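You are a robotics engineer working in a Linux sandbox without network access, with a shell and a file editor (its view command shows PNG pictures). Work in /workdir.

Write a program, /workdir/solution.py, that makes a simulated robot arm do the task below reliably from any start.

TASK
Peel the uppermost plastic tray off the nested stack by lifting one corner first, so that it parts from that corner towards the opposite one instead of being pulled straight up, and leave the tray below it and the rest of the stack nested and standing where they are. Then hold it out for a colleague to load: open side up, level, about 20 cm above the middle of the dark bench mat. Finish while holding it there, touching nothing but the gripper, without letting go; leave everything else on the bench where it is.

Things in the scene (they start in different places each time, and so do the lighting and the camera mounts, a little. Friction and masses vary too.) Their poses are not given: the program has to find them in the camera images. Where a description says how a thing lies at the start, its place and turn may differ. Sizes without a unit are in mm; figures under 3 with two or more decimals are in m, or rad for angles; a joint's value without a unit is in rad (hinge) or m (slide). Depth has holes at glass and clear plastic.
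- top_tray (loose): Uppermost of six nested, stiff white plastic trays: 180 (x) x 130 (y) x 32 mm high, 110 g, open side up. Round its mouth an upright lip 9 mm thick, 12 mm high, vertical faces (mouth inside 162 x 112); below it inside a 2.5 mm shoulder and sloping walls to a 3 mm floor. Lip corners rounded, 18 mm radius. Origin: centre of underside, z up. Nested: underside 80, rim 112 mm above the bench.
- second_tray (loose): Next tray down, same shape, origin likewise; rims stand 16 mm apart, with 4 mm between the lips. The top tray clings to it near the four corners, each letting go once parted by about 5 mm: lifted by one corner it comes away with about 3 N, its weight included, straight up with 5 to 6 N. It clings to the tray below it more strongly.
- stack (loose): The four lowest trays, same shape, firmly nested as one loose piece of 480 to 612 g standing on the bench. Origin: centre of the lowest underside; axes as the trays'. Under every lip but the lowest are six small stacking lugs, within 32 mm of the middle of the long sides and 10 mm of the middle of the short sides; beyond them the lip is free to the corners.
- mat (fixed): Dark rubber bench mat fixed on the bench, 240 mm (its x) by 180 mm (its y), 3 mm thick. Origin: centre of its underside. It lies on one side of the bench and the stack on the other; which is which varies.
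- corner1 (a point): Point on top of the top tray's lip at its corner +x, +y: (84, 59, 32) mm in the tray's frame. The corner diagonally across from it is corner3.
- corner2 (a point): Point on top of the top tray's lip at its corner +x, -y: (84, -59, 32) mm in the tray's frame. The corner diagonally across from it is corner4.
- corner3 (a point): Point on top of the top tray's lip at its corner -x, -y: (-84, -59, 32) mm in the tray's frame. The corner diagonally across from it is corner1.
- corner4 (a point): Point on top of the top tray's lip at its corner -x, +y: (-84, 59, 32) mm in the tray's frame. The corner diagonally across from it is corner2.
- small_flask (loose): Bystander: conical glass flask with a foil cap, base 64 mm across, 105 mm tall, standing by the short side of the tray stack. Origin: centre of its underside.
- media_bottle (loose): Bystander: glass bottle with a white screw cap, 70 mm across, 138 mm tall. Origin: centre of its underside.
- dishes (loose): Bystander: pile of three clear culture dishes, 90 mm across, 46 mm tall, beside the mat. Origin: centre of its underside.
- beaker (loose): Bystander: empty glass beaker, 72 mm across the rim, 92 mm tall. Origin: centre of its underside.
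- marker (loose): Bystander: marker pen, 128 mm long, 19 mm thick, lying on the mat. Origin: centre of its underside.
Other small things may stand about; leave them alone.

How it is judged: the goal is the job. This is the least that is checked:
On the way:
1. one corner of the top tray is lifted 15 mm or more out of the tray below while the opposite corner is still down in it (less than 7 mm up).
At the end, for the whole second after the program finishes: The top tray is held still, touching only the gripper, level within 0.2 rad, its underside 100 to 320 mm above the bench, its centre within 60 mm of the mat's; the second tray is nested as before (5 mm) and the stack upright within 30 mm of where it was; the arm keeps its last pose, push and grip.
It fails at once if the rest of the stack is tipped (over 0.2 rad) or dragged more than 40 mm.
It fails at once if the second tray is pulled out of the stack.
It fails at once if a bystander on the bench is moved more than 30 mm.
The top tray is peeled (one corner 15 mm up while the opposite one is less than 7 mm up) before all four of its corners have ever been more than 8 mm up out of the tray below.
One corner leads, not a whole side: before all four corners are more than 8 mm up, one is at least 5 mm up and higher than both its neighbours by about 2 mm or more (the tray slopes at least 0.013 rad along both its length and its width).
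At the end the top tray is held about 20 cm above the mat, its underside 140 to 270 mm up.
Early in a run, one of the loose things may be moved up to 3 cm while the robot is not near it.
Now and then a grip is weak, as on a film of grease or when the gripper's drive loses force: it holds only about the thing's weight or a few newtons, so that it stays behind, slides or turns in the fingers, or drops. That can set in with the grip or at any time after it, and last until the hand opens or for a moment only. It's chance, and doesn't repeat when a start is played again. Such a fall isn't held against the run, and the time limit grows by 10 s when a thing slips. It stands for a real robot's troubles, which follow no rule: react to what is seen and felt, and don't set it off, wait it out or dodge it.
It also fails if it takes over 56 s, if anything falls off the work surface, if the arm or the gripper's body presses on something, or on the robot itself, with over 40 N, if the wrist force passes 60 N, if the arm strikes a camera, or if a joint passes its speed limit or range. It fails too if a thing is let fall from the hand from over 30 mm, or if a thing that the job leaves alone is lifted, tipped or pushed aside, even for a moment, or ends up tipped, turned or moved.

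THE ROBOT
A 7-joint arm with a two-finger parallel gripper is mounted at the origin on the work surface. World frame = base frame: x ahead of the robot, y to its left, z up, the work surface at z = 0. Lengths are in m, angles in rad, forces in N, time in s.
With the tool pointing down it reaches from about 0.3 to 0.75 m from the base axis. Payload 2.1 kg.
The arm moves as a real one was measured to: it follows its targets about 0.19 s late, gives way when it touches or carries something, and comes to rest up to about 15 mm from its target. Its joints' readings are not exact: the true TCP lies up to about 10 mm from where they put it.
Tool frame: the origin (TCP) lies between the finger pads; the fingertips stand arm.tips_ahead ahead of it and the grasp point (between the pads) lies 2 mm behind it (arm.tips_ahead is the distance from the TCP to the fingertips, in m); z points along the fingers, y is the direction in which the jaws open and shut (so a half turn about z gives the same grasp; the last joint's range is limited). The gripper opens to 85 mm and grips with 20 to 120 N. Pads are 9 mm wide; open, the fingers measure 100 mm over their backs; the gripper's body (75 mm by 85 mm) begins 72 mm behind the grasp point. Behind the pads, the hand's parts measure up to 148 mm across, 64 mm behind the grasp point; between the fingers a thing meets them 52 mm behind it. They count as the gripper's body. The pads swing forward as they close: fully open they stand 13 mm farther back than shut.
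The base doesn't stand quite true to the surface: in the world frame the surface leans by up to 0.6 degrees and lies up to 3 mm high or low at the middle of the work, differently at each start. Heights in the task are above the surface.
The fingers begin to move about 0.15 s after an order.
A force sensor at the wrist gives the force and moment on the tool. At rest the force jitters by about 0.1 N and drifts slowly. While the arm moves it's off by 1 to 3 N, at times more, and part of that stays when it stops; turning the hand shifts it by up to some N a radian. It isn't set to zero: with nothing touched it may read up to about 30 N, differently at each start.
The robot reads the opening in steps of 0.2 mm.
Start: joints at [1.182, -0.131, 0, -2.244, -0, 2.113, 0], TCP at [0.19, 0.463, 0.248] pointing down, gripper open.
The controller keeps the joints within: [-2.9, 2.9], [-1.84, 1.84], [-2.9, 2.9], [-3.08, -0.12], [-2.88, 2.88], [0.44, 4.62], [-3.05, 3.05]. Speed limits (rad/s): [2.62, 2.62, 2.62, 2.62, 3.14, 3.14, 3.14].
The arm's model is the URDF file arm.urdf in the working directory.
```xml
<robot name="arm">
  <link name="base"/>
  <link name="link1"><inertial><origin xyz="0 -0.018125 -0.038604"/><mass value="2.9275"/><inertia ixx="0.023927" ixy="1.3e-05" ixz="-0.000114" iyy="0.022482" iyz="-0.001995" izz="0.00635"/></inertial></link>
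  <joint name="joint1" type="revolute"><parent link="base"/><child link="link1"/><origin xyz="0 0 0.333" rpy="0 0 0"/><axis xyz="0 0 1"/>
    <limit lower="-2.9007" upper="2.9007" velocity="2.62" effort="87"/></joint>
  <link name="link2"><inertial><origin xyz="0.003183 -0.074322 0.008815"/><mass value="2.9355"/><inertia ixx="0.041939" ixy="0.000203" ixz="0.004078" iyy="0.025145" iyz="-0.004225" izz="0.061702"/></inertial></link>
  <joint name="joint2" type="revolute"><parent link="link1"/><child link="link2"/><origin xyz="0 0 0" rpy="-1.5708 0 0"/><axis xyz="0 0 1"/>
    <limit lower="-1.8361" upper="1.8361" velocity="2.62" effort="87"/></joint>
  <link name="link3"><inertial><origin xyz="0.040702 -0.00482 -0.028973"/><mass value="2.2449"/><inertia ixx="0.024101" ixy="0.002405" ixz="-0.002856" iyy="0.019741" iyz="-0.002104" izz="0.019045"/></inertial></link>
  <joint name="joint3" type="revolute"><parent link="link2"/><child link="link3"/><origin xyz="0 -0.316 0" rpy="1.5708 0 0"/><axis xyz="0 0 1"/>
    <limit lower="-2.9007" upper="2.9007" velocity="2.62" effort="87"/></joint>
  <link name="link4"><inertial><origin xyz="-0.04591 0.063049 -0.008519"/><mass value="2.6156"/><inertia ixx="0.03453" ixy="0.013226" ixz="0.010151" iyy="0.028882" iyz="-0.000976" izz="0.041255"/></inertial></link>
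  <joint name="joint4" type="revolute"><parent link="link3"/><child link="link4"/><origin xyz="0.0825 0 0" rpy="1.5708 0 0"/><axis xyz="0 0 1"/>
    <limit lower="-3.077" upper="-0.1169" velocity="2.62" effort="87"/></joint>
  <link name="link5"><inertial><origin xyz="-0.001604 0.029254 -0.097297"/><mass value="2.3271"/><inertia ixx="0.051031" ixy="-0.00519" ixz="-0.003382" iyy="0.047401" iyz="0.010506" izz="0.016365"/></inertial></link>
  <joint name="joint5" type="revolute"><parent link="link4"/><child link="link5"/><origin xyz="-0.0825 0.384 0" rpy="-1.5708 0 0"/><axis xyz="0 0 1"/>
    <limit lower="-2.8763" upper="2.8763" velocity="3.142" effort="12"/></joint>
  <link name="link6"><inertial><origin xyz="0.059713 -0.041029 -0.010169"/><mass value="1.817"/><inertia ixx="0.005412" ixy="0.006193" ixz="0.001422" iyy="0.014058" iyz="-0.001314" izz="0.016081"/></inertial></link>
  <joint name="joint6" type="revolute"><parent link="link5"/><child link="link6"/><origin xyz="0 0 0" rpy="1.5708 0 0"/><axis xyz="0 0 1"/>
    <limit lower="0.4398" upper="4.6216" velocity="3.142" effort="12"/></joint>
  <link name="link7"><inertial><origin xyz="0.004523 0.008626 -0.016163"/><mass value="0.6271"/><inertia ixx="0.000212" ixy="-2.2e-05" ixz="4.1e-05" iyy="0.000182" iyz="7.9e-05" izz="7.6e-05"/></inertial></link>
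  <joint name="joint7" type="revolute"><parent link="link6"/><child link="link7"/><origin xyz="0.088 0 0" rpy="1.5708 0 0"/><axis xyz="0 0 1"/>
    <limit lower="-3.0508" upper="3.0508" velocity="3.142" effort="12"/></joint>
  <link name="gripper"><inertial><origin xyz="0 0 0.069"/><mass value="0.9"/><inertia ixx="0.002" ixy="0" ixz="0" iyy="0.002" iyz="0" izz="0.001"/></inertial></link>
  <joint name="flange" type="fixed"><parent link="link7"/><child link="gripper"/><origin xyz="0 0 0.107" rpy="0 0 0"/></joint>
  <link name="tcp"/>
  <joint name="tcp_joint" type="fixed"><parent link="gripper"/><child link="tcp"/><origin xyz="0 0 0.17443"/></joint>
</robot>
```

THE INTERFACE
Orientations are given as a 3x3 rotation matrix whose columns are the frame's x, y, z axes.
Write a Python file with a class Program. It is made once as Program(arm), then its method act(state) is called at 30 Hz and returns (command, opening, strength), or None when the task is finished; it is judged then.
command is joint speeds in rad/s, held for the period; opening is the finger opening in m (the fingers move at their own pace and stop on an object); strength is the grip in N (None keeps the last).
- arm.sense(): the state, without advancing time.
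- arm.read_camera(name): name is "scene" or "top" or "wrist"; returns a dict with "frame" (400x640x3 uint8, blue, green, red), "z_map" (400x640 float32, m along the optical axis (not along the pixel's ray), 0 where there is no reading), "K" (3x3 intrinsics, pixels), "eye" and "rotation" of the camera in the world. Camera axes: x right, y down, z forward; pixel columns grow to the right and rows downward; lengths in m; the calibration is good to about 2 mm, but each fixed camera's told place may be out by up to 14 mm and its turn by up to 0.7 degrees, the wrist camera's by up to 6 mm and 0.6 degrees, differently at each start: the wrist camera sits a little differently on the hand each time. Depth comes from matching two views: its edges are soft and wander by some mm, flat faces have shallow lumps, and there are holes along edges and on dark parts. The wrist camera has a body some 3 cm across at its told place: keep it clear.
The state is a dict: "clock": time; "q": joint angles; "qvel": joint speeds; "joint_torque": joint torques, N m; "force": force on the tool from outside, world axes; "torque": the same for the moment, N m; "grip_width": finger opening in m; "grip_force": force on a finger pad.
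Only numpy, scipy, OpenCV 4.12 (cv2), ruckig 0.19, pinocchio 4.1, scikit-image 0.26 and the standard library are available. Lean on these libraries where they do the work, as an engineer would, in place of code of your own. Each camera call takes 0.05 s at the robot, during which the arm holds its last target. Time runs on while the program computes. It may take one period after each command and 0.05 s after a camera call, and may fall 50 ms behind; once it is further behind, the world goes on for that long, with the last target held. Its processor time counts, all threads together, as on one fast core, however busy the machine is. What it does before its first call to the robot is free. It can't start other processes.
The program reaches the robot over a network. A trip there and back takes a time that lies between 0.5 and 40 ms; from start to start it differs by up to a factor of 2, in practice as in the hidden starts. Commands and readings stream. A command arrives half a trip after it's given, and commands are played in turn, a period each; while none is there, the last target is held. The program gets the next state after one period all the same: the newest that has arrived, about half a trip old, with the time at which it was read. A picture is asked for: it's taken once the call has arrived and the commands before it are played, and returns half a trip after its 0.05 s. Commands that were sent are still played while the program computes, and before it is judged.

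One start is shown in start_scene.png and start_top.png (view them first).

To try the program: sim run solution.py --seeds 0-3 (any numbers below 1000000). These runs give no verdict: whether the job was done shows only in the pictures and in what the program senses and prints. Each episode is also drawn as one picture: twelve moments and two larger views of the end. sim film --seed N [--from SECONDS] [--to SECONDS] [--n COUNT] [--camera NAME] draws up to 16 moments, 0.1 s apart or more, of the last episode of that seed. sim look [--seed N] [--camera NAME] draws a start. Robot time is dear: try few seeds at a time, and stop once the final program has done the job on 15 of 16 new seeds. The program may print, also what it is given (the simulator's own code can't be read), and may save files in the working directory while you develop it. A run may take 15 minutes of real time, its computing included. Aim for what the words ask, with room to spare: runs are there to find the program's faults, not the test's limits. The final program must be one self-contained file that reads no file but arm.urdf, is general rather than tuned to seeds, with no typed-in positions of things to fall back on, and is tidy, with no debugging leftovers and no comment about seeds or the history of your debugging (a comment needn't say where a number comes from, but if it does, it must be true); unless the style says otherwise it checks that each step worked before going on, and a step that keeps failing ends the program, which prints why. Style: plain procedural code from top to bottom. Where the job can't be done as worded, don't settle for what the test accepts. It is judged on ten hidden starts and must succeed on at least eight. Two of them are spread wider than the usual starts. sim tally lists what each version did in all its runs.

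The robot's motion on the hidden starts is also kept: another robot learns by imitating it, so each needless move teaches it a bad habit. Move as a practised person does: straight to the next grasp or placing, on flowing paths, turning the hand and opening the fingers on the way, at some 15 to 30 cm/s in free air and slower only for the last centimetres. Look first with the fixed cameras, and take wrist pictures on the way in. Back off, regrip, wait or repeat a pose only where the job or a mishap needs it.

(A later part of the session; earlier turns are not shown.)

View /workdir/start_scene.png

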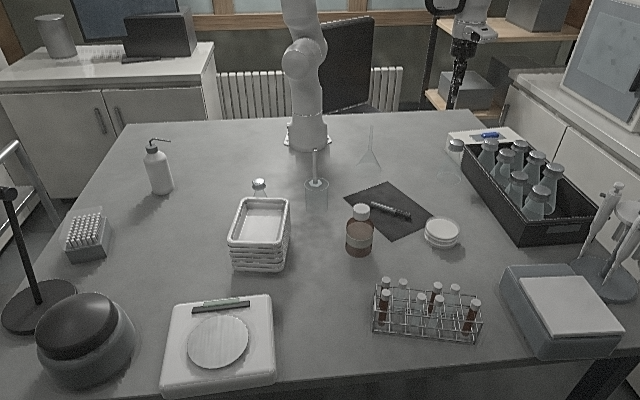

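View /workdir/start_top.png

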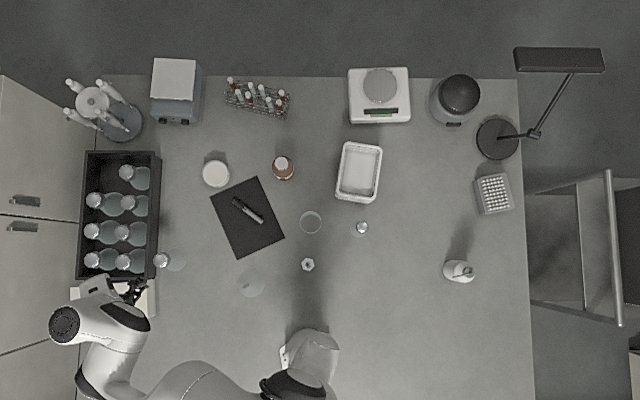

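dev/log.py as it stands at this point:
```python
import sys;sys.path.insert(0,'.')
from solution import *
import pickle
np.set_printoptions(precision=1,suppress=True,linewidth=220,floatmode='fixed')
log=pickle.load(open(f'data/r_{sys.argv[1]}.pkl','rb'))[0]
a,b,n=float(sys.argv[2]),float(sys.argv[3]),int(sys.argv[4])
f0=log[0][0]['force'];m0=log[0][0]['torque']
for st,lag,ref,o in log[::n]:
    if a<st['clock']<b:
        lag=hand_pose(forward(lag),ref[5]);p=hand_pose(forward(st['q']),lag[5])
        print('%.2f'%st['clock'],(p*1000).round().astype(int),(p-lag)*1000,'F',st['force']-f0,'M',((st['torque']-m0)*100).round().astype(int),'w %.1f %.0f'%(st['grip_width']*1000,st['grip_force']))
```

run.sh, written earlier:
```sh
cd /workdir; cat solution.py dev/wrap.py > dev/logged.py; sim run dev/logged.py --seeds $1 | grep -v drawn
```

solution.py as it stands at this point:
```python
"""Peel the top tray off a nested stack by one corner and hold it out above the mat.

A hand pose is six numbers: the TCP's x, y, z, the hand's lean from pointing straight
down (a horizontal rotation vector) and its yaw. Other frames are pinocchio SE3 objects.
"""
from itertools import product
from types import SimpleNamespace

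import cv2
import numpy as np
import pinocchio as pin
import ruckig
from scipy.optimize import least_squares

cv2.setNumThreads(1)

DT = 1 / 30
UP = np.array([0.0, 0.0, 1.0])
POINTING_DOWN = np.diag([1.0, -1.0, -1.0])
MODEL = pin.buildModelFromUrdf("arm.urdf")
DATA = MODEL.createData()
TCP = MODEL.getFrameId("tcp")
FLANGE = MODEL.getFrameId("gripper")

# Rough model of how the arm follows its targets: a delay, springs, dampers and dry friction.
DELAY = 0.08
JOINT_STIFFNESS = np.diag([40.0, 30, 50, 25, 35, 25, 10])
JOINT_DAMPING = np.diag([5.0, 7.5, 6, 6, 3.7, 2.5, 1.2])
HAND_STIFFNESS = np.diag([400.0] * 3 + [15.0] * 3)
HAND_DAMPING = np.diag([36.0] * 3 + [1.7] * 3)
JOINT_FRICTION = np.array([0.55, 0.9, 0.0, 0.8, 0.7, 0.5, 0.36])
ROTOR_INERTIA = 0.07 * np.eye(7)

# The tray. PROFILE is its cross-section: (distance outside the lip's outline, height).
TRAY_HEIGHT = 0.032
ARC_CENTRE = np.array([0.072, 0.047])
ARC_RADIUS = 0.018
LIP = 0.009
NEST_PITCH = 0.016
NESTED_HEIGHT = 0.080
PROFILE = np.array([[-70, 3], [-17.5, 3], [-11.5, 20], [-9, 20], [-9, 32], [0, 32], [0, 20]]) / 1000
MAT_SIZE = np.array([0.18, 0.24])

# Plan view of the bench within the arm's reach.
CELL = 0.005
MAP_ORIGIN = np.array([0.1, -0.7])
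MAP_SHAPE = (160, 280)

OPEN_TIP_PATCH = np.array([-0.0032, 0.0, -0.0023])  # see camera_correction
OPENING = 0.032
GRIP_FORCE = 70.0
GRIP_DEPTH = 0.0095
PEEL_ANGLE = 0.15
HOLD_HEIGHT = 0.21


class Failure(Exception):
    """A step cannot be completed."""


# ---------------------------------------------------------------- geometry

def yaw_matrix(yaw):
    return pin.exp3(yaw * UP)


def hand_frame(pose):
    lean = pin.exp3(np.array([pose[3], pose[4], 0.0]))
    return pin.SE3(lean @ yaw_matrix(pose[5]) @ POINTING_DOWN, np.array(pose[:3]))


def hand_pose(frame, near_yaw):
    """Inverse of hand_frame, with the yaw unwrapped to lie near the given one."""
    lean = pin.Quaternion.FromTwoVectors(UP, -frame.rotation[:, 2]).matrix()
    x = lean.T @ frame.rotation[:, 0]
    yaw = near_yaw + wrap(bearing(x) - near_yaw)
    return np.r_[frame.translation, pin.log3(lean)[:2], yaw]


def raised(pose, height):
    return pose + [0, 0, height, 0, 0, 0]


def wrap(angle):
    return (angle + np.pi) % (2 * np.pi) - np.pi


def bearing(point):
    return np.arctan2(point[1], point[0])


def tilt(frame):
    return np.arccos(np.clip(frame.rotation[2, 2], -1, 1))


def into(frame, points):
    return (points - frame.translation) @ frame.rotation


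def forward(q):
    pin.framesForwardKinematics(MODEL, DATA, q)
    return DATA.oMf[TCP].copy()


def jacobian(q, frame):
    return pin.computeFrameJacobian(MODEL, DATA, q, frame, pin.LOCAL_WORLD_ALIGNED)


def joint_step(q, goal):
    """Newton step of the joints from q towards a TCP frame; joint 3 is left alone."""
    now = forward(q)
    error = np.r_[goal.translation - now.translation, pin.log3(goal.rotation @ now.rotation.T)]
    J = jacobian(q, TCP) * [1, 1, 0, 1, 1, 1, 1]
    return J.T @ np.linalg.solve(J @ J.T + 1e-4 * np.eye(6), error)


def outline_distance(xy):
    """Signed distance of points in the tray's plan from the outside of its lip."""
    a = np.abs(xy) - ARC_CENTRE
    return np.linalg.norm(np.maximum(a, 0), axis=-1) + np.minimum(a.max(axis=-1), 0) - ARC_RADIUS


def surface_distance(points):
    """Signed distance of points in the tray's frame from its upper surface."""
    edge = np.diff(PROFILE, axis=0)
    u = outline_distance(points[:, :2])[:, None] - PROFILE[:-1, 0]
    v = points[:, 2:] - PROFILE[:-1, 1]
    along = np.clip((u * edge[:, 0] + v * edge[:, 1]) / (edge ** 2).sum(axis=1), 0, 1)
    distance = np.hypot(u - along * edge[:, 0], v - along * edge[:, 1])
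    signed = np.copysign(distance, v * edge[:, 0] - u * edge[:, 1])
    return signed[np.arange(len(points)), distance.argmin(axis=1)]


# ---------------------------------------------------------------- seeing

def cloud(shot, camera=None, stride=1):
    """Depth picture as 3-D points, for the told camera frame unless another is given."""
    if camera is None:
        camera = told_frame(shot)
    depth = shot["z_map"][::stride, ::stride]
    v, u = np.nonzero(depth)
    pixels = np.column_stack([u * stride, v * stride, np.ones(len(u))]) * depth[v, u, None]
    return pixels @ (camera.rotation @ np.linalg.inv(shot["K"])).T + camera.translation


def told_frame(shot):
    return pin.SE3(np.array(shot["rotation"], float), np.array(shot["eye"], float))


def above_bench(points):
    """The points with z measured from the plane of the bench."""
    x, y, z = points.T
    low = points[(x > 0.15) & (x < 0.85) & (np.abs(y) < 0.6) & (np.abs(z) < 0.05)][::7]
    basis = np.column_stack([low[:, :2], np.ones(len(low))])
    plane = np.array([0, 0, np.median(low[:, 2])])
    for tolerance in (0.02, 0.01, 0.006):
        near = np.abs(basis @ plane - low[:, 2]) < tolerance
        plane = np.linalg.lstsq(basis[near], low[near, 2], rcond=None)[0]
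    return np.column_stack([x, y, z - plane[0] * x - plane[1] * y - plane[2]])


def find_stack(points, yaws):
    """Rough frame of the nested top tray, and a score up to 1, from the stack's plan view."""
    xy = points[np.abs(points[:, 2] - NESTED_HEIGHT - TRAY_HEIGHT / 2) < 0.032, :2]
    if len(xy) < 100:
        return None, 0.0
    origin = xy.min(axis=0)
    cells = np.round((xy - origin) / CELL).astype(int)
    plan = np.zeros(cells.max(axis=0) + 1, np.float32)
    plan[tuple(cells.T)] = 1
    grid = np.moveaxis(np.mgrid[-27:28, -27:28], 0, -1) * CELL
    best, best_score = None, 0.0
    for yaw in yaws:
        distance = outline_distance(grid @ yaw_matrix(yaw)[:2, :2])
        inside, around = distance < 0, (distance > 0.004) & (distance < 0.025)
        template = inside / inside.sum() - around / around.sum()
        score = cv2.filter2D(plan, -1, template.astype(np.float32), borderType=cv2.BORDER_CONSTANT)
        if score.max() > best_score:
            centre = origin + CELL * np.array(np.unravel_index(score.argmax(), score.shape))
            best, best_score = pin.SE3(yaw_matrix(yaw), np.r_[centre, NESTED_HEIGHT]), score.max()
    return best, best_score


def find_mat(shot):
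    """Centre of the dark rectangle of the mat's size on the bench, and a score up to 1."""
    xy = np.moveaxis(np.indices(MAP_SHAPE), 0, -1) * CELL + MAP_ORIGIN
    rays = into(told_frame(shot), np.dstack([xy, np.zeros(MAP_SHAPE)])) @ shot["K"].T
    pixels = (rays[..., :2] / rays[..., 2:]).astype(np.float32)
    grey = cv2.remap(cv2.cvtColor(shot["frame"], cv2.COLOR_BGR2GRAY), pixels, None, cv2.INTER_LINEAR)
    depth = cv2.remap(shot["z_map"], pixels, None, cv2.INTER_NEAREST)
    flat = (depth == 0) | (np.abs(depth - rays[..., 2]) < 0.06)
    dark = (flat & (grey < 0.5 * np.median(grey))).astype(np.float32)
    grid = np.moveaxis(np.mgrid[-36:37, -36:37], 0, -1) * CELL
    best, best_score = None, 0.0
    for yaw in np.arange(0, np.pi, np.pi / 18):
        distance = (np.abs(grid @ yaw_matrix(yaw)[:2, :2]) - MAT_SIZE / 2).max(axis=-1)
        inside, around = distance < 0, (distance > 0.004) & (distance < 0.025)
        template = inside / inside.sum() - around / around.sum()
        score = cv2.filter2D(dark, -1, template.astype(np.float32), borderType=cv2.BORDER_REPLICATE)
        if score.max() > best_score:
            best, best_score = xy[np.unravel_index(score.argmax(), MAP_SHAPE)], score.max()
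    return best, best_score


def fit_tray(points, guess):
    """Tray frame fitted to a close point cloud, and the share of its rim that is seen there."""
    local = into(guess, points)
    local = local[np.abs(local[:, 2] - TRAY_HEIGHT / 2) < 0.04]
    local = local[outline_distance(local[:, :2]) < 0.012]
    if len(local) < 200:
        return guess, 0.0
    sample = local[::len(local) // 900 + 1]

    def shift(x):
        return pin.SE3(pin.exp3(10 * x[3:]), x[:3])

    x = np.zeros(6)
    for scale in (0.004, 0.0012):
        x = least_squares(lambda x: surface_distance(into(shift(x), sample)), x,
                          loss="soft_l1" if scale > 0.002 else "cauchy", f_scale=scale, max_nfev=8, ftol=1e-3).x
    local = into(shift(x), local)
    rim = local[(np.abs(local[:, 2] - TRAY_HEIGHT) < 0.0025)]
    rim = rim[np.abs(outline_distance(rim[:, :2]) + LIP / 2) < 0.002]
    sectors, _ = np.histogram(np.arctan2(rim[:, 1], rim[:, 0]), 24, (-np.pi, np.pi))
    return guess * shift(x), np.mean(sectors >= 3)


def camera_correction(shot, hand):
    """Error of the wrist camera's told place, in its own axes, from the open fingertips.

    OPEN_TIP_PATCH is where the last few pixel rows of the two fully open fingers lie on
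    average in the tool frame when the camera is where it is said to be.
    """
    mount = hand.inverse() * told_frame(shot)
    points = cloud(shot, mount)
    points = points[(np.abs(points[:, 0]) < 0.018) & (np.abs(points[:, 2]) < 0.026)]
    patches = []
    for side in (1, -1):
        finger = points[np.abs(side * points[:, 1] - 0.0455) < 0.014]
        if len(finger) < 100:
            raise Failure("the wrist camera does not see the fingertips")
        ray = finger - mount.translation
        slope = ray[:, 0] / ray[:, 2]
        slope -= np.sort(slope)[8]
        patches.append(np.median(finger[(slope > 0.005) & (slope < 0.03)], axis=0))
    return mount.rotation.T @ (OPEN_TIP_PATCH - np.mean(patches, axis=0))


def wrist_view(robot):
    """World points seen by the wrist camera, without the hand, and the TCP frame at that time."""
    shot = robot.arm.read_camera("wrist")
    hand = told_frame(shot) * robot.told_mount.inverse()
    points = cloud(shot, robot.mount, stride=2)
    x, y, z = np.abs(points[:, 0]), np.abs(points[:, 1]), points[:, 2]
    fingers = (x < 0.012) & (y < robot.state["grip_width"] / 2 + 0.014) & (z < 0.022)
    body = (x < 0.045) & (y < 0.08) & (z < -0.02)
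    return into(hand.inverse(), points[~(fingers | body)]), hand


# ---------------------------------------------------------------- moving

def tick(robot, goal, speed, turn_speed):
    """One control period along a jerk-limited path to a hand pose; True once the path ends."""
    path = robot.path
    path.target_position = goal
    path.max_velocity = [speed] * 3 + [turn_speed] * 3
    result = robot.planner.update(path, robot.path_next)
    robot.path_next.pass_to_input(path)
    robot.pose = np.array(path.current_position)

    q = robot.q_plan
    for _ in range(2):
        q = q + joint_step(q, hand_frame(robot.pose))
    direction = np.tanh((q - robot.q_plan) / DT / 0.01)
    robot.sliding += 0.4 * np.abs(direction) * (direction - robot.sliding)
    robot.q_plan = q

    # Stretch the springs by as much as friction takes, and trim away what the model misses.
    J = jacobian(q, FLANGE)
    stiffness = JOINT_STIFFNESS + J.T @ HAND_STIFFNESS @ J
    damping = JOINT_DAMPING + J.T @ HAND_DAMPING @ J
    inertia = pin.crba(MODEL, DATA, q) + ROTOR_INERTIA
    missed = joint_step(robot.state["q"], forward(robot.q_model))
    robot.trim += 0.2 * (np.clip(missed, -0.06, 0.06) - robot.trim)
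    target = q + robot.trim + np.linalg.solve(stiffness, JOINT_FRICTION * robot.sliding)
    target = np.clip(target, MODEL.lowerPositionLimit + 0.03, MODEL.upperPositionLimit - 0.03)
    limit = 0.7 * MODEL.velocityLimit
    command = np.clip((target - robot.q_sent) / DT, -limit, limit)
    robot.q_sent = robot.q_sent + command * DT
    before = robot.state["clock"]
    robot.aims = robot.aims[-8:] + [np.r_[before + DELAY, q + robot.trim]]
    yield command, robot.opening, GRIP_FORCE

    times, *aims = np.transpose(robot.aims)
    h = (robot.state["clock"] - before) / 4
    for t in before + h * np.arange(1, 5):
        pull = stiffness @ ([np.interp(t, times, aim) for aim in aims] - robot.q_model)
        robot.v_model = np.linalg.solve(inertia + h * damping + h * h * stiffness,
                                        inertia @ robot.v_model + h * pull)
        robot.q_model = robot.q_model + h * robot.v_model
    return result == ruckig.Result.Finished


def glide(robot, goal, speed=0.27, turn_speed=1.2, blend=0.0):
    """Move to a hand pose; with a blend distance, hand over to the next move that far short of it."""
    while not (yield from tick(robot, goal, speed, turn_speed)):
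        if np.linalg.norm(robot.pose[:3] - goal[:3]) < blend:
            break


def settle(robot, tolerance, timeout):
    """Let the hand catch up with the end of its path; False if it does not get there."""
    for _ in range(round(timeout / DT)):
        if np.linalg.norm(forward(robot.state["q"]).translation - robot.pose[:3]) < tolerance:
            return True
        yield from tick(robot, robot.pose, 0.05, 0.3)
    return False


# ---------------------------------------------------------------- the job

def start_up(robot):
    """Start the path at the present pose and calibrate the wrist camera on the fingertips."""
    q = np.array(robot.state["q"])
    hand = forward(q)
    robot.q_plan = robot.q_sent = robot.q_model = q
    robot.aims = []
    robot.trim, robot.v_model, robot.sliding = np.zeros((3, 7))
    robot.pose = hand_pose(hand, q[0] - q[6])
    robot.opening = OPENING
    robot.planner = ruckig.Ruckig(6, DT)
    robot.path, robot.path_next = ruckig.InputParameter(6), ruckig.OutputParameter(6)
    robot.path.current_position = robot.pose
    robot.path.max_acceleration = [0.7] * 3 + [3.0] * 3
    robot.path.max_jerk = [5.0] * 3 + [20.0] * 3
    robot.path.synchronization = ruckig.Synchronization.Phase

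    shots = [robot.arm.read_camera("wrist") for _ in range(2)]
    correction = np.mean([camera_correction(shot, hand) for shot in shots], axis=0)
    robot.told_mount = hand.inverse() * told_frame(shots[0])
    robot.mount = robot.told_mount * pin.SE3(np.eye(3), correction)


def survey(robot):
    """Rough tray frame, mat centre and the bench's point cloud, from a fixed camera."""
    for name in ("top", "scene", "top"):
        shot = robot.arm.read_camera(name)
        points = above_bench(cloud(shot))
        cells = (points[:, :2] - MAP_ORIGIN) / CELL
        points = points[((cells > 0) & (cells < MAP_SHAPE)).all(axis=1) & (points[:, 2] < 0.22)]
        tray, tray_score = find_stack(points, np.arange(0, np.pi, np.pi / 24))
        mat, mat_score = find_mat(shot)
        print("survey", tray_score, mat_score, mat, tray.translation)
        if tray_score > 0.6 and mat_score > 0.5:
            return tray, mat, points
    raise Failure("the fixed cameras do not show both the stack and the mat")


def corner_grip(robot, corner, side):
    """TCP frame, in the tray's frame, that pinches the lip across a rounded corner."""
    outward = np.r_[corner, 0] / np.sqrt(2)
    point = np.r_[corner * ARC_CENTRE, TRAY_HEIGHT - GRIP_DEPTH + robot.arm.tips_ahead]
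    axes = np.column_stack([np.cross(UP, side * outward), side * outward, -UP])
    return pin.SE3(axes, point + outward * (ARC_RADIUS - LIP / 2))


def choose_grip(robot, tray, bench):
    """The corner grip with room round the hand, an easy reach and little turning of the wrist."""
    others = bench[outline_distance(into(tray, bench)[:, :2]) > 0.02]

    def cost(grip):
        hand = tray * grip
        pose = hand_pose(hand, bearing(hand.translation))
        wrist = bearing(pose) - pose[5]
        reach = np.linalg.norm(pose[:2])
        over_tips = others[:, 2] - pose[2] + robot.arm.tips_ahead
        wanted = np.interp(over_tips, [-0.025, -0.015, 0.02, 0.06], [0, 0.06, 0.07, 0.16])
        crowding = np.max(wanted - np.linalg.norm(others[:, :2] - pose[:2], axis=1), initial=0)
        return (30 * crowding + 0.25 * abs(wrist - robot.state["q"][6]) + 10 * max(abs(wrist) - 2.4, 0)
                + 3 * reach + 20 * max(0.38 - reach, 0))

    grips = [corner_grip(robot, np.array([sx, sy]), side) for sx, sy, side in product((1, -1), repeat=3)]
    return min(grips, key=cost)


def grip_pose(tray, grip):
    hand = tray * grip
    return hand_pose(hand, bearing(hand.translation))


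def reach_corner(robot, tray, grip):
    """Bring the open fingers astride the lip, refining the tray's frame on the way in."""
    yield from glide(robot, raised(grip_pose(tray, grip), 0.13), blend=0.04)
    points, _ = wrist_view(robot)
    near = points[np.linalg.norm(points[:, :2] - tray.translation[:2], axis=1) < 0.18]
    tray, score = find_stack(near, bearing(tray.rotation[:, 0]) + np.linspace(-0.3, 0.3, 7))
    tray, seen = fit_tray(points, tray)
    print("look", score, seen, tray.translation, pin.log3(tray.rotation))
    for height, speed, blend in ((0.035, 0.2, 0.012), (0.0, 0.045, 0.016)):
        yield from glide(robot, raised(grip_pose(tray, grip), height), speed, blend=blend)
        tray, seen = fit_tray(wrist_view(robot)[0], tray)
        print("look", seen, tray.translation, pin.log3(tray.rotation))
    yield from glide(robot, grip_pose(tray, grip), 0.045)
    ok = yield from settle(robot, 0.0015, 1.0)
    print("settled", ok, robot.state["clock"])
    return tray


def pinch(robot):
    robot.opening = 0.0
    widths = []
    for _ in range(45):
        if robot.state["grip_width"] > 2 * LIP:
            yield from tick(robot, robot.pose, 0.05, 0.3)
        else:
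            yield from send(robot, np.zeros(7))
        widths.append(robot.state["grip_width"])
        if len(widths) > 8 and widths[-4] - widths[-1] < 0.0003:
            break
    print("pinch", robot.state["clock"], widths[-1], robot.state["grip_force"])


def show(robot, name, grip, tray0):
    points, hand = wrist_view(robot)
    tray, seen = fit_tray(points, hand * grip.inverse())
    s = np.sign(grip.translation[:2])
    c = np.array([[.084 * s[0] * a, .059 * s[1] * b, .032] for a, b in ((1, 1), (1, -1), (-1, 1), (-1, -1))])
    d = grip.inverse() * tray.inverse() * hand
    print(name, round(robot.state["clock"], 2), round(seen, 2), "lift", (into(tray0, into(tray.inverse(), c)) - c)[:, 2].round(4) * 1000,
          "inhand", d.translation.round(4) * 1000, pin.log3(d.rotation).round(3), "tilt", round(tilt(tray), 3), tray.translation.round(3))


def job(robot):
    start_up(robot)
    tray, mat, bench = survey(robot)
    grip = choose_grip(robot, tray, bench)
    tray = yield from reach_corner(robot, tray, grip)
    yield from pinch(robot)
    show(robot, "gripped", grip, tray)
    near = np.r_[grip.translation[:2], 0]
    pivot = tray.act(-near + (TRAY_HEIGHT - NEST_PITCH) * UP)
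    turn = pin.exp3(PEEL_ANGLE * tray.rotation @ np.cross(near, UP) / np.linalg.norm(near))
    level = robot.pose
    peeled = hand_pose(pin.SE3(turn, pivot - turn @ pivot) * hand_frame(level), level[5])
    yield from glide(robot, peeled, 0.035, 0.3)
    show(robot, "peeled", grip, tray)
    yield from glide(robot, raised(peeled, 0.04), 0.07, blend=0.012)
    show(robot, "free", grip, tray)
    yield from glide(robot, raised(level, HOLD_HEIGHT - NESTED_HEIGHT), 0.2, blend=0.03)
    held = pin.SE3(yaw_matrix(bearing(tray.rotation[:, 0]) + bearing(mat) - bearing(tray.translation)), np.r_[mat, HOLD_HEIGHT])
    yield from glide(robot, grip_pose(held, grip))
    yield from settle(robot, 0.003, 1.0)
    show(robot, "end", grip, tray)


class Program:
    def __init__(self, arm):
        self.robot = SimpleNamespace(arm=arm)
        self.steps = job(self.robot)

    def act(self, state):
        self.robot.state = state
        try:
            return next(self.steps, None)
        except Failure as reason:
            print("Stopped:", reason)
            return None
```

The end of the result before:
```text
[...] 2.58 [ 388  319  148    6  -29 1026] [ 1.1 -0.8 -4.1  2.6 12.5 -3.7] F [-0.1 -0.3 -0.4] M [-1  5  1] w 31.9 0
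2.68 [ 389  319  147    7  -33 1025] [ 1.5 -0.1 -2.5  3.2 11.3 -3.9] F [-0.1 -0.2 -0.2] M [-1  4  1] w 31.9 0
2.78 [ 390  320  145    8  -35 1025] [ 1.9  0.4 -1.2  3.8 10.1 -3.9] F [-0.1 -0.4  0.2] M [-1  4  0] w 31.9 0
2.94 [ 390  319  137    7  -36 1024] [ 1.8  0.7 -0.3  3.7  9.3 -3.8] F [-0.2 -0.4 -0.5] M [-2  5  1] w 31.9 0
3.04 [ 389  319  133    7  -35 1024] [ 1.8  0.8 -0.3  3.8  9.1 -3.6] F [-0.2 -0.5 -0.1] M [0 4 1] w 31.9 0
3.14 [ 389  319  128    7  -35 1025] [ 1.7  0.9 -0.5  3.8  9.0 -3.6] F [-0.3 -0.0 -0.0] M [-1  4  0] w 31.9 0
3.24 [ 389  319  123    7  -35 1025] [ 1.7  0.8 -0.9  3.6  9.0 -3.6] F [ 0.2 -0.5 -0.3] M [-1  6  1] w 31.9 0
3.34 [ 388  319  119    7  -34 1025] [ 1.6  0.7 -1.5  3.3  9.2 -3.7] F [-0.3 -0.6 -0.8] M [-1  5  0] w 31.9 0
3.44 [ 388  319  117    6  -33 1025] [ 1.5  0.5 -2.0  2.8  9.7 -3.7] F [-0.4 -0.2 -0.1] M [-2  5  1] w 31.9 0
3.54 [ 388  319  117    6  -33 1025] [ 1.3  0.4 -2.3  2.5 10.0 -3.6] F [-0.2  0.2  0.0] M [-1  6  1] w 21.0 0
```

```bash
cd /workdir; python3 - <<'E'
s=open('solution.py').read()
s=s.replace('''        if robot.state["grip_width"] > 2 * LIP:
            yield from tick(robot, robot.pose, 0.05, 0.3)
        else:
            yield from send(robot, np.zeros(7))
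''','''        yield from tick(robot, robot.pose, 0.05, 0.3)
''')
s=s.replace('''    direction = np.tanh((q - robot.q_plan) / DT / 0.01)
''','''    velocity = (q - robot.q_plan) / DT
    acceleration = (velocity - robot.v_plan) / DT
    direction = np.tanh(velocity / 0.01)
''').replace("    robot.q_plan = q\n","    robot.q_plan, robot.v_plan = q, velocity\n")
s=s.replace("JOINT_FRICTION * robot.sliding)","JOINT_FRICTION * robot.sliding) + inertial")
s=s.replace("    missed = ","    inertial = np.linalg.solve(stiffness, inertia @ acceleration)\n    missed = ").replace("q + robot.trim]]","q + robot.trim + inertial]]")
s=s.replace("robot.trim, robot.v_model, robot.sliding = np.zeros((3, 7))","robot.trim, robot.v_plan, robot.v_model, robot.sliding = np.zeros((4, 7))")
s=s.replace("[0.7] * 3","[0.6] * 3").replace("[5.0] * 3","[4.0] * 3")
open('solution.py','w').write(s)
E
python3 -c "
from solution import *
M=pin.crba(MODEL,DATA,np.ones(7));print(abs(M-M.T).max())"
sh dev/run.sh 3-10 | grep -v -e survey -e peaks; python3 dev/log.py 114375 1.4 9 3
```

```text
0.0
seed 3: ran (10.21 s, 0.11 s of it while the program computed)
  printed:
    look 0.92233205 1.0 [0.46574034 0.25278371 0.08315969] [-0.02947448 -0.03222992  1.8088521 ]
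    look 0.9166666666666666 [0.46573167 0.25304792 0.08200349] [-0.02830565 -0.02945513  1.8085993 ]
    look 0.8333333333333334 [0.46449161 0.25320094 0.08176534] [-0.02556686 -0.02815192  1.80704276]
    settled True 3.5
    pinch 3.9667 0.004646 68.32367626033374
    gripped 3.97 0.71 lift [-0.4  0.3 -0.1  0.5] inhand [0.  0.6 0.4] [ 0.004 -0.003  0.011] tilt 0.038 [0.464 0.254 0.082]
    peeled 5.05 0.75 lift [28.3 19.2  8.1 -1. ] inhand [0.  0.4 0.4] [-0.005 -0.004  0.011] tilt 0.126 [0.463 0.254 0.096]
    free 5.63 0.75 lift [48.2 38.9 24.9 15.5] inhand [0.1 0.6 0.6] [-0.005 -0.007  0.026] tilt 0.144 [0.465 0.259 0.114]
    end 8.69 0.75 lift [132.  129.6 135.  132.7] inhand [0.1 0.5 0.5] [-0.004 -0.006  0.024] tilt 0.008 [ 0.396 -0.207  0.209]
    log 114375
seed 4: ran (12.51 s, 0.12 s of it while the program computed)
  printed:
    look 0.77394253 0.625 [ 0.51772682 -0.34475762  0.08737812] [-0.02121069  0.0128643   1.82147867]
    look 0.7083333333333334 [ 0.51680188 -0.34386227  0.08627211] [-0.02038975  0.01822388  1.82194926]
    look 0.7083333333333334 [ 0.51643502 -0.34260806  0.08625682] [-0.01850261  0.01606758  1.82124905]
    settled True 5.3417
    pinch 5.8083 0.004848 67.82356497875526
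    gripped 5.81 0.58 lift [-0.1  0.1  0.3  0.5] inhand [ 0.2 -0.3  0.3] [ 0.004 -0.002  0.011] tilt 0.024 [ 0.517 -0.343  0.086]
    peeled 6.89 0.58 lift [29.6 19.7 11.7  1.8] inhand [ 0.  -0.5  0.3] [-0.001  0.     0.029] tilt 0.119 [ 0.519 -0.345  0.102]
    free 7.48 0.58 lift [46.7 35.8 26.2 15.3] inhand [-0.4 -0.4  0.3] [-0.001 -0.002  0.024] tilt 0.136 [ 0.52  -0.342  0.118]
    end 11.0 0.58 lift [135.5 133.4 133.4 131.3] inhand [ 0.3 -0.4  0.4] [-0.001  0.001  0.031] tilt 0.001 [0.486 0.152 0.209]
    log 88328
seed 5: ran (11.0 s, 0.14 s of it while the program computed)
  printed:
    look 0.5384484 0.375 [0.43779873 0.3220634  0.08555831] [ 0.00977893 -0.01927571  0.29362122]
    look 0.75 [0.44563334 0.32394435 0.08497643] [ 0.00613632 -0.01991035  0.28830367]
    look 0.7083333333333334 [0.44491784 0.3243462  0.08455008] [ 0.00753336 -0.01938851  0.29184925]
    settled True 4.125
    pinch 4.5917 0.004646 70.34291377166241
    gripped 4.59 0.62 lift [-0.3  0.1 -0.1  0.4] inhand [-1.1 -1.7  0.5] [-0.001  0.001  0.006] tilt 0.023 [0.444 0.323 0.085]
    peeled 5.68 0.62 lift [28.9 18.8  8.7 -1.4] inhand [-1.1 -1.5  0.4] [ 0.01   0.003 -0.004] tilt 0.129 [0.442 0.318 0.099]
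    free 6.27 0.62 lift [45.  33.9 22.5 11.4] inhand [-1.3 -1.4  0.4] [ 0.01   0.002 -0.003] tilt 0.145 [0.445 0.321 0.113]
    end 9.48 0.62 lift [132.8 130.1 130.8 128.1] inhand [-1.3 -1.5  0.4] [ 0.009  0.003 -0.005] tilt 0.006 [ 0.436 -0.188  0.21 ]
    log 124648
seed 6: ran (12.36 s, 0.14 s of it while the program computed)
  printed:
    look 0.928093 1.0 [ 0.40616539 -0.31624628  0.08845865] [-0.01440904  0.01257036  2.52860103]
    look 0.7083333333333334 [ 0.40672214 -0.31593731  0.08695295] [-0.01380123  0.01753212  2.53146891]
    look 0.7083333333333334 [ 0.40652855 -0.31491026  0.08665594] [-0.01364717  0.01655241  2.53425289]
    settled True 5.325
    pinch 5.7917 0.004646 70.30906412966104
    gripped 5.79 0.62 lift [-0.3 -0.1  0.2  0.4] inhand [-1.1  0.9  0.3] [ 0.003 -0.001 -0.005] tilt 0.02 [ 0.407 -0.314  0.087]
    peeled 6.88 0.62 lift [28.8 18.9  8.7 -1.2] inhand [-0.3  0.6  0.2] [-0.008  0.003  0.009] tilt 0.13 [ 0.405 -0.311  0.101]
    free 7.47 0.62 lift [44.9 34.1 22.2 11.5] inhand [-0.9  0.7  0.1] [-0.008  0.004  0.002] tilt 0.147 [ 0.408 -0.312  0.115]
    end 10.85 0.62 lift [131.  128.7 130.4 128.1] inhand [-1.3  0.5  0.2] [-0.008  0.002  0.002] tilt 0.007 [0.495 0.27  0.208]
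    log 111589
seed 7: ran (10.66 s, 0.12 s of it while the program computed)
  printed:
    look 0.92115694 1.0 [0.5259691  0.23916531 0.08748558] [-0.01317168 -0.03189794  1.97216506]
    look 0.9166666666666666 [0.5256683  0.23875431 0.08665261] [-0.01556296 -0.02995947  1.97372774]
    look 0.8333333333333334 [0.52482033 0.23908296 0.08651241] [-0.01337034 -0.02980277  1.97230508]
    settled True 3.6833
    pinch 4.15 0.00505 63.34094472306333
    gripped 4.15 0.67 lift [-0.4  0.1 -0.   0.4] inhand [0.5 0.4 0.2] [ 0.003 -0.001  0.052] tilt 0.031 [0.527 0.243 0.087]
    peeled 5.23 0.71 lift [27.6 19.4  7.2 -1.1] inhand [0.3 0.5 0.5] [-0.001 -0.006  0.048] tilt 0.132 [0.526 0.243 0.1  ]
    free 5.83 0.71 lift [48.8 40.2 25.8 17.1] inhand [0.3 0.4 0.4] [-0.001 -0.006  0.05 ] tilt 0.148 [0.525 0.245 0.12 ]
    end 9.14 0.71 lift [132.2 131.7 135.5 135. ] inhand [0.3 0.5 0.3] [ 0.001 -0.007  0.052] tilt 0.011 [ 0.417 -0.23   0.211]
    log 127547
seed 8: ran (11.54 s, 0.12 s of it while the program computed)
  printed:
    look 0.8272411 0.875 [ 0.55107567 -0.12486532  0.08283973] [-0.02027978  0.0027176   1.87158182]
    look 1.0 [ 0.55125288 -0.12400585  0.08153168] [-0.01972419  0.00308185  1.87674603]
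    look 0.8333333333333334 [ 0.55048829 -0.12307957  0.08162685] [-0.01828834  0.00201322  1.87640178]
    settled True 5.275
    pinch 5.7417 0.004646 69.48093820177746
    gripped 5.74 0.79 lift [-0.1  0.   0.1  0.2] inhand [-0.2 -0.6  0.5] [-0.003 -0.    -0.002] tilt 0.016 [ 0.55  -0.124  0.082]
    peeled 6.83 0.79 lift [28.5 19.4  8.7 -0.4] inhand [-0.2 -0.6  0.3] [ 0.003 -0.004 -0.003] tilt 0.149 [ 0.551 -0.123  0.096]
    free 7.42 0.79 lift [47.7 38.  24.9 15.2] inhand [-0.6 -0.6  0.6] [ 0.003 -0.006 -0.012] tilt 0.168 [ 0.553 -0.127  0.114]
    end 10.03 0.79 lift [129.6 129.6 131.2 131.2] inhand [ 0.  -0.6  0.5] [ 0.003 -0.004 -0.016] tilt 0.006 [0.546 0.157 0.209]
    log 106662
seed 9: ran (11.42 s, 0.14 s of it while the program computed)
  printed:
    look 0.8503954 0.875 [0.5014746  0.23243309 0.08168312] [-1.25154408e-02  1.74630391e-04  1.26683160e+00]
    look 0.9166666666666666 [0.50142334 0.23280137 0.08025426] [-0.01279616  0.00227049  1.27318445]
    look 0.7083333333333334 [0.50083221 0.23349136 0.08031633] [-0.0119021   0.00411445  1.2777052 ]
    settled True 4.125
    pinch 4.5917 0.004444 70.21361247621257
    gripped 4.59 0.62 lift [-0.4 -0.2  0.   0.3] inhand [-0.8 -1.   0. ] [-0.003 -0.001  0.002] tilt 0.009 [0.501 0.233 0.08 ]
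    peeled 5.67 0.62 lift [27.4 17.5  7.5 -2.4] inhand [-0.6 -0.7 -0.1] [ 0.007  0.001 -0.002] tilt 0.158 [0.503 0.232 0.093]
    free 6.26 0.62 lift [47.7 36.3 25.  13.6] inhand [-0.8 -0.8  0.2] [ 0.01   0.    -0.001] tilt 0.178 [0.504 0.23  0.111]
    end 9.92 0.62 lift [121.9 122.9 120.2 121.2] inhand [-0.4 -1.  -0. ] [ 0.008  0.003 -0.003] tilt 0.008 [ 0.413 -0.379  0.208]
    log 97332
seed 10: ran (12.62 s, 0.15 s of it while the program computed)
  printed:
    look 0.5974042 0.5833333333333334 [ 0.56858174 -0.23598654  0.08423797] [-0.01728953  0.00023982  0.15217014]
    look 0.7916666666666666 [ 0.57663105 -0.23392848  0.08209327] [-0.01887352  0.0038376   0.15199833]
    look 0.7083333333333334 [ 0.57691109 -0.23259074  0.08178768] [-0.01637598  0.00227874  0.15576942]
    settled True 6.375
    pinch 6.8417 0.004646 69.5706761576605
    gripped 6.84 0.62 lift [ 0.1 -0.1  0.2 -0. ] inhand [ 0.2 -1.2 -0.3] [ 0.001  0.002 -0.003] tilt 0.018 [ 0.577 -0.233  0.082]
    peeled 7.92 0.62 lift [26.2 16.5  6.1 -3.5] inhand [-0.4 -1.2 -0.2] [ 0.005  0.002 -0.004] tilt 0.157 [ 0.576 -0.236  0.093]
    free 8.52 0.62 lift [47.8 36.8 25.1 14. ] inhand [-0.4 -1.3 -0.4] [ 0.009  0.005 -0.005] tilt 0.177 [ 0.574 -0.237  0.113]
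    end 11.1 0.62 lift [133.8 134.3 133.6 134. ] inhand [-0.6 -1.1 -0.3] [ 0.01   0.005 -0.002] tilt 0.016 [0.439 0.218 0.208]
    log 101842
8 run
1.43 [ 360  328  247   -3    5 1059] [-1.5  6.8 -4.8 -5.2 13.0 -1.3] F [ 1.1 -0.6  0.4] M [-6 -7  0] w 31.9 0
1.52 [ 369  320  247    0    2 1054] [-1.4  5.4 -2.7 -3.3 15.0 -2.8] F [-0.6 -1.3  0.0] M [-6  0  1] w 31.9 0
1.62 [ 377  315  244    4   -6 1048] [ 0.2  4.2  0.4  0.2 13.0 -5.7] F [-0.2 -0.5  1.3] M [-3 -3  0] w 31.9 0
1.73 [ 384  313  235    7  -15 1040] [  1.1   3.1   2.5   1.7   9.6 -10.6] F [ 1.2 -0.7  1.7] M [-4 -2 -1] w 31.9 0
1.82 [ 387  312  220    8  -22 1039] [ 1.0  2.6  3.1  2.4  7.9 -9.9] F [ 0.4 -0.8  0.8] M [-5  0  0] w 31.9 0
1.93 [ 388  313  202    9  -25 1041] [ 1.4  1.9  2.5  2.8  7.9 -6.5] F [ 0.4 -0.8 -0.5] M [-1  2  1] w 31.9 0
2.08 [ 389  313  177    8  -30 1039] [ 2.8 -0.4  0.4  2.3  8.7 -4.5] F [-0.7  0.3 -0.8] M [-1  3  0] w 31.9 0
2.17 [ 389  313  167    7  -30 1037] [ 3.5 -1.4 -0.2  1.7  8.9 -4.4] F [-0.2  0.1 -1.1] M [-2  5  1] w 31.9 0
2.27 [ 389  314  161    8  -31 1034] [ 3.6 -1.5 -0.8  2.7  9.3 -4.4] F [ 0.5  0.1 -0.4] M [-2  4  1] w 31.9 0
2.38 [ 389  316  157    8  -30 1033] [ 3.3 -1.3 -0.9  3.4 10.0 -3.8] F [-0.0 -0.0  0.0] M [-1  4  0] w 31.9 0
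2.48 [ 388  317  154    7  -29 1032] [ 2.8 -1.0 -0.4  4.0 10.7 -3.4] F [ 0.1 -0.2  0.2] M [-1  5  0] w 31.9 0
2.58 [ 388  318  150    6  -29 1030] [ 2.6 -0.5 -0.7  4.9 11.1 -3.8] F [-0.2 -0.1 -0.3] M [2 5 0] w 31.9 0
2.67 [ 388  319  147    6  -30 1029] [ 2.5 -0.4 -1.1  4.8 11.4 -4.2] F [ 0.1  0.2 -0.4] M [-2  4  0] w 31.9 0
2.77 [ 389  319  144    6  -32 1028] [ 2.4 -0.3 -1.3  4.6 11.1 -4.4] F [ 0.2 -0.3  0.2] M [-1  5  0] w 31.9 0
2.93 [ 389  319  138    6  -34 1027] [ 2.3 -0.0 -1.2  4.3 10.4 -4.3] F [-0.0 -0.1 -0.2] M [-2  4  1] w 31.9 0
3.03 [ 389  319  134    5  -34 1026] [ 2.2  0.0 -1.0  4.0 10.4 -4.3] F [-0.1 -0.3 -0.3] M [-2  5 -1] w 31.9 0
3.13 [ 389  319  131    5  -34 1025] [ 2.2  0.1 -0.8  4.2 10.1 -4.4] F [-0.3 -0.0 -0.0] M [-1  5  0] w 31.9 0
3.23 [ 389  319  127    6  -34 1025] [ 2.1  0.2 -0.9  4.2  9.8 -4.3] F [-0.0 -0.6 -0.0] M [-1  5  0] w 31.9 0
3.33 [ 389  319  123    6  -34 1024] [ 2.0  0.2 -1.6  3.9  9.9 -4.2] F [ 0.1 -0.5 -0.4] M [-2  4  1] w 31.9 0
3.43 [ 389  319  122    6  -34 1023] [ 2.0  0.2 -1.7  3.4 10.2 -3.6] F [-0.4 -0.1  0.1] M [-2  5  1] w 31.9 0
3.53 [ 389  319  120    5  -33 1024] [ 2.0  0.3 -1.5  3.2 10.1 -3.0] F [-0.1 -0.0 -0.1] M [-2  6  1] w 31.9 0
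3.63 [ 389  319  119    5  -32 1024] [ 1.8  0.2 -1.6  3.0 10.1 -2.5] F [ 0.2 -0.2 -0.4] M [0 4 0] w 31.9 0
3.73 [ 389  319  118    5  -32 1023] [ 1.6  0.2 -1.8  2.8 10.2 -2.2] F [ 0.0 -0.2 -0.1] M [-1  5  1] w 21.0 0
3.83 [ 389  319  118    5  -32 1022] [ 1.5  0.1 -1.9  2.6 10.1 -2.5] F [-0.2 -0.5  2.8] M [-25  10 -13] w 6.7 37
3.93 [ 389  319  118    5  -32 1020] [ 1.3  0.1 -2.2  2.5 10.1 -4.7] F [-1.2 -0.6  3.9] M [-16  41  -9] w 4.6 68
4.08 [ 389  319  118    5  -32 1019] [ 1.1  0.1 -2.6  2.0 10.1 -5.6] F [-1.3 -0.7  3.8] M [-14  42 -10] w 4.6 68
4.18 [ 389  319  119    5  -33 1019] [ 0.7  0.4 -3.5  0.3  8.5 -6.5] F [-0.8 -0.2  0.4] M [-4 27 -9] w 4.6 68
4.28 [ 389  319  119    5  -32 1021] [ 0.2  0.7 -5.6 -5.3  2.7 -5.1] F [-1.1  0.6 -1.2] M [12 36 -8] w 4.6 68
4.38 [ 389  318  119    9  -25 1023] [  0.1   0.5  -7.5 -10.1  -1.5  -2.9] F [-0.7 -0.0 -1.5] M [ 1 12 -6] w 4.6 68
4.48 [ 389  318  121   19  -11 1023] [  0.4   0.1  -8.5 -12.9  -2.4  -2.2] F [-1.0  0.7 -1.5] M [ 6 24 -7] w 4.6 68
4.58 [ 390  317  126   33    7 1023] [  0.4  -0.2  -8.8 -14.7  -0.9  -2.2] F [-1.3 -0.1 -1.0] M [-13  47  -4] w 4.6 68
4.68 [ 391  316  131   48   23 1023] [  0.4  -0.7  -8.7 -15.6   0.5  -2.2] F [-0.5 -0.1 -1.2] M [-1 26 -6] w 4.6 68
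4.78 [ 392  315  136   63   37 1022] [  0.5  -0.9  -8.3 -15.4   1.0  -2.9] F [-0.6 -0.9 -1.7] M [-11  23 -10] w 4.6 68
4.88 [ 392  315  141   77   51 1022] [  0.4  -1.3  -8.3 -15.5   2.0  -3.8] F [-0.7  0.1 -1.6] M [-14  20  -9] w 4.6 68
4.98 [ 392  314  145   90   63 1022] [  0.6  -1.5  -8.1 -15.3   2.0  -3.8] F [-0.8 -0.3 -1.7] M [-17  16  -7] w 4.6 68
5.13 [ 392  315  148  102   75 1023] [  1.1  -1.7  -7.4 -13.6   2.5  -4.1] F [-0.2 -0.6 -1.4] M [-20  12  -7] w 4.6 68
5.23 [ 392  315  149  105   78 1024] [  0.8  -1.4  -8.2 -13.9   2.4  -4.2] F [-0.6 -0.6 -1.7] M [-19  17  -8] w 4.6 68
5.33 [ 392  315  150  106   79 1023] [  0.4  -1.4  -9.3 -15.0   3.3  -4.5] F [-0.3 -0.2 -2.1] M [-18  13  -6] w 4.6 68
5.43 [ 392  315  154  107   80 1025] [  0.4  -1.0  -9.3 -14.0   3.8  -3.7] F [ 0.1 -0.0 -1.4] M [-10  -7   2] w 4.6 68
5.53 [ 393  316  160  109   79 1026] [  1.2   0.0  -8.4 -10.6   2.2  -2.6] F [ 0.1  0.2 -1.7] M [-12  -6  -1] w 4.6 68
5.63 [ 393  317  166  111   80 1027] [ 1.5  0.7 -8.0 -7.6  2.6 -1.1] F [ 0.2 -0.1 -1.5] M [-12  -7   0] w 4.6 68
5.79 [ 393  317  176  114   82 1029] [ 1.7  1.5 -8.2 -1.9  5.4  1.5] F [ 0.0 -0.1 -1.6] M [-12  -7   0] w 4.6 68
5.89 [ 392  317  182  113   82 1026] [ 2.0  1.1 -9.2  3.0 10.2 -0.2] F [-0.2  0.3 -2.1] M [-14  -7   0] w 4.6 68
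5.99 [ 392  317  191  102   73 1024] [  2.2   0.4 -10.2   5.4  14.1  -2.1] F [-0.5  0.1 -2.2] M [-12  -3   0] w 4.6 68
6.09 [ 392  317  203   86   58 1024] [  2.0   0.6 -10.2   7.3  16.4  -2.0] F [ 0.0 -0.5 -1.7] M [-10  -3   0] w 4.6 68
6.19 [ 392  317  216   65   37 1024] [ 1.8  1.2 -9.7  7.6 16.9 -1.0] F [ 0.0 -0.4 -1.0] M [-4  2  1] w 4.6 68
6.29 [ 392  317  229   49   20 1019] [ 1.2  2.9 -8.8  6.4 15.1  3.7] F [-0.8  1.6 -1.1] M [9 6 3] w 4.6 68
6.39 [393 313 239  39   8 999] [ 1.2  4.1 -8.0  5.6 13.2  8.7] F [-0.2  0.7 -1.9] M [1 8 1] w 4.6 68
6.49 [393 306 247  33   3 965] [ 0.8  6.5 -6.6  4.7 12.3 13.8] F [-0.4  1.0 -1.0] M [13 10  2] w 4.6 68
6.59 [395 294 252  32   0 919] [ 0.9  9.3 -5.2  6.0 10.2 17.7] F [-0.1  1.6  0.3] M [17  9  2] w 4.6 68
6.69 [398 274 254  31   0 867] [ 1.3 10.9 -4.2  7.3  8.4 19.5] F [-0.0  2.3 -1.4] M [14  7  3] w 4.6 68
6.79 [401 249 252  27   4 811] [ 1.9 10.9 -3.7  7.6  8.1 19.6] F [ 0.8  0.7 -2.2] M [9 5 1] w 4.6 68
6.89 [403 221 250  24   9 755] [ 2.4 10.6 -3.7  7.6  8.4 20.2] F [ 0.5 -0.2 -2.8] M [9 3 1] w 4.6 68
6.99 [404 192 247  21  13 699] [ 2.9 10.1 -3.9  7.2  8.9 18.7] F [ 1.7  0.1 -2.6] M [8 2 1] w 4.6 68
7.09 [404 164 246  18  15 642] [ 3.1  9.7 -4.2  6.7  9.3 16.0] F [ 1.5  0.2 -1.2] M [7 0 1] w 4.6 68
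7.19 [404 136 246  17  15 588] [ 3.0  9.6 -4.4  6.5  9.6 15.0] F [-0.1 -0.5 -1.7] M [9 1 2] w 4.6 68
7.29 [404 109 246  17  13 536] [ 2.9  9.6 -4.5  6.8  9.8 14.9] F [-0.4 -0.5 -1.7] M [9 1 1] w 4.6 68
7.39 [403  82 247  16  11 485] [ 2.9  9.7 -4.6  7.3  9.8 15.1] F [-0.3 -0.3 -2.1] M [10  2  1] w 4.6 68
7.49 [403  55 247  16   9 433] [ 2.9  9.7 -4.7  7.8  9.7 15.3] F [ 0.9  0.0 -0.9] M [10  0  2] w 4.6 68
7.59 [403  28 248  15   6 381] [ 3.2  9.7 -4.8  8.4  9.3 15.6] F [-0.5  0.1 -1.6] M [11  2  1] w 4.6 68
7.69 [404   1 248  13   5 328] [ 4.0  9.8 -5.1  8.9  9.9 15.8] F [-0.5 -0.6 -2.1] M [13  3  2] w 4.6 68
7.79 [403 -26 248  12   4 276] [ 3.5  9.5 -5.7  9.8 11.1 15.9] F [-0.7 -1.6 -1.1] M [10 -2  1] w 4.6 68
7.89 [402 -51 249  10   3 222] [ 2.4  8.5 -5.8 10.8 11.9 14.7] F [-0.3 -1.4  0.2] M [ 5 -1  1] w 4.6 68
7.99 [401 -73 250   8   1 171] [ 1.5  7.3 -5.5 12.0 12.1 16.0] F [-0.9 -0.9 -1.1] M [5 1 3] w 4.6 68
8.09 [401 -90 251   6  -3 122] [ 1.0  5.8 -5.1 13.0 10.9 16.3] F [ 0.2 -0.7 -0.9] M [3 0 1] w 4.6 68
8.19 [ 402 -102  252    4   -5   80] [ 0.6  4.1 -4.7 13.4  9.8 12.1] F [-0.4 -1.7 -1.4] M [ 1 -1  2] w 4.6 68
8.29 [ 403 -108  252    2   -5   53] [ 0.3  3.1 -4.6 13.8  9.5  7.4] F [-0.3 -0.5 -0.8] M [ 6 -3  2] w 4.6 68
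8.39 [ 405 -109  251    2   -4   40] [ 0.0  3.0 -4.6 14.6  9.6  4.0] F [-0.4 -1.0 -0.8] M [ 9 -2  2] w 4.6 68
8.49 [ 406 -110  250    2   -2   35] [-0.3  2.3 -4.6 15.2  9.6  0.6] F [-0.0 -0.3 -1.6] M [13 -4  2] w 4.6 68
8.59 [ 407 -110  249    2   -1   35] [-0.6  1.1 -4.8 15.6  9.7 -1.8] F [ 0.1 -0.2 -1.5] M [13 -5  2] w 4.6 68
8.69 [ 407 -109  249    1    0   36] [-0.8  0.2 -4.9 15.7  9.9 -3.6] F [-0.0 -0.1 -1.4] M [13 -4  3] w 4.6 68
```

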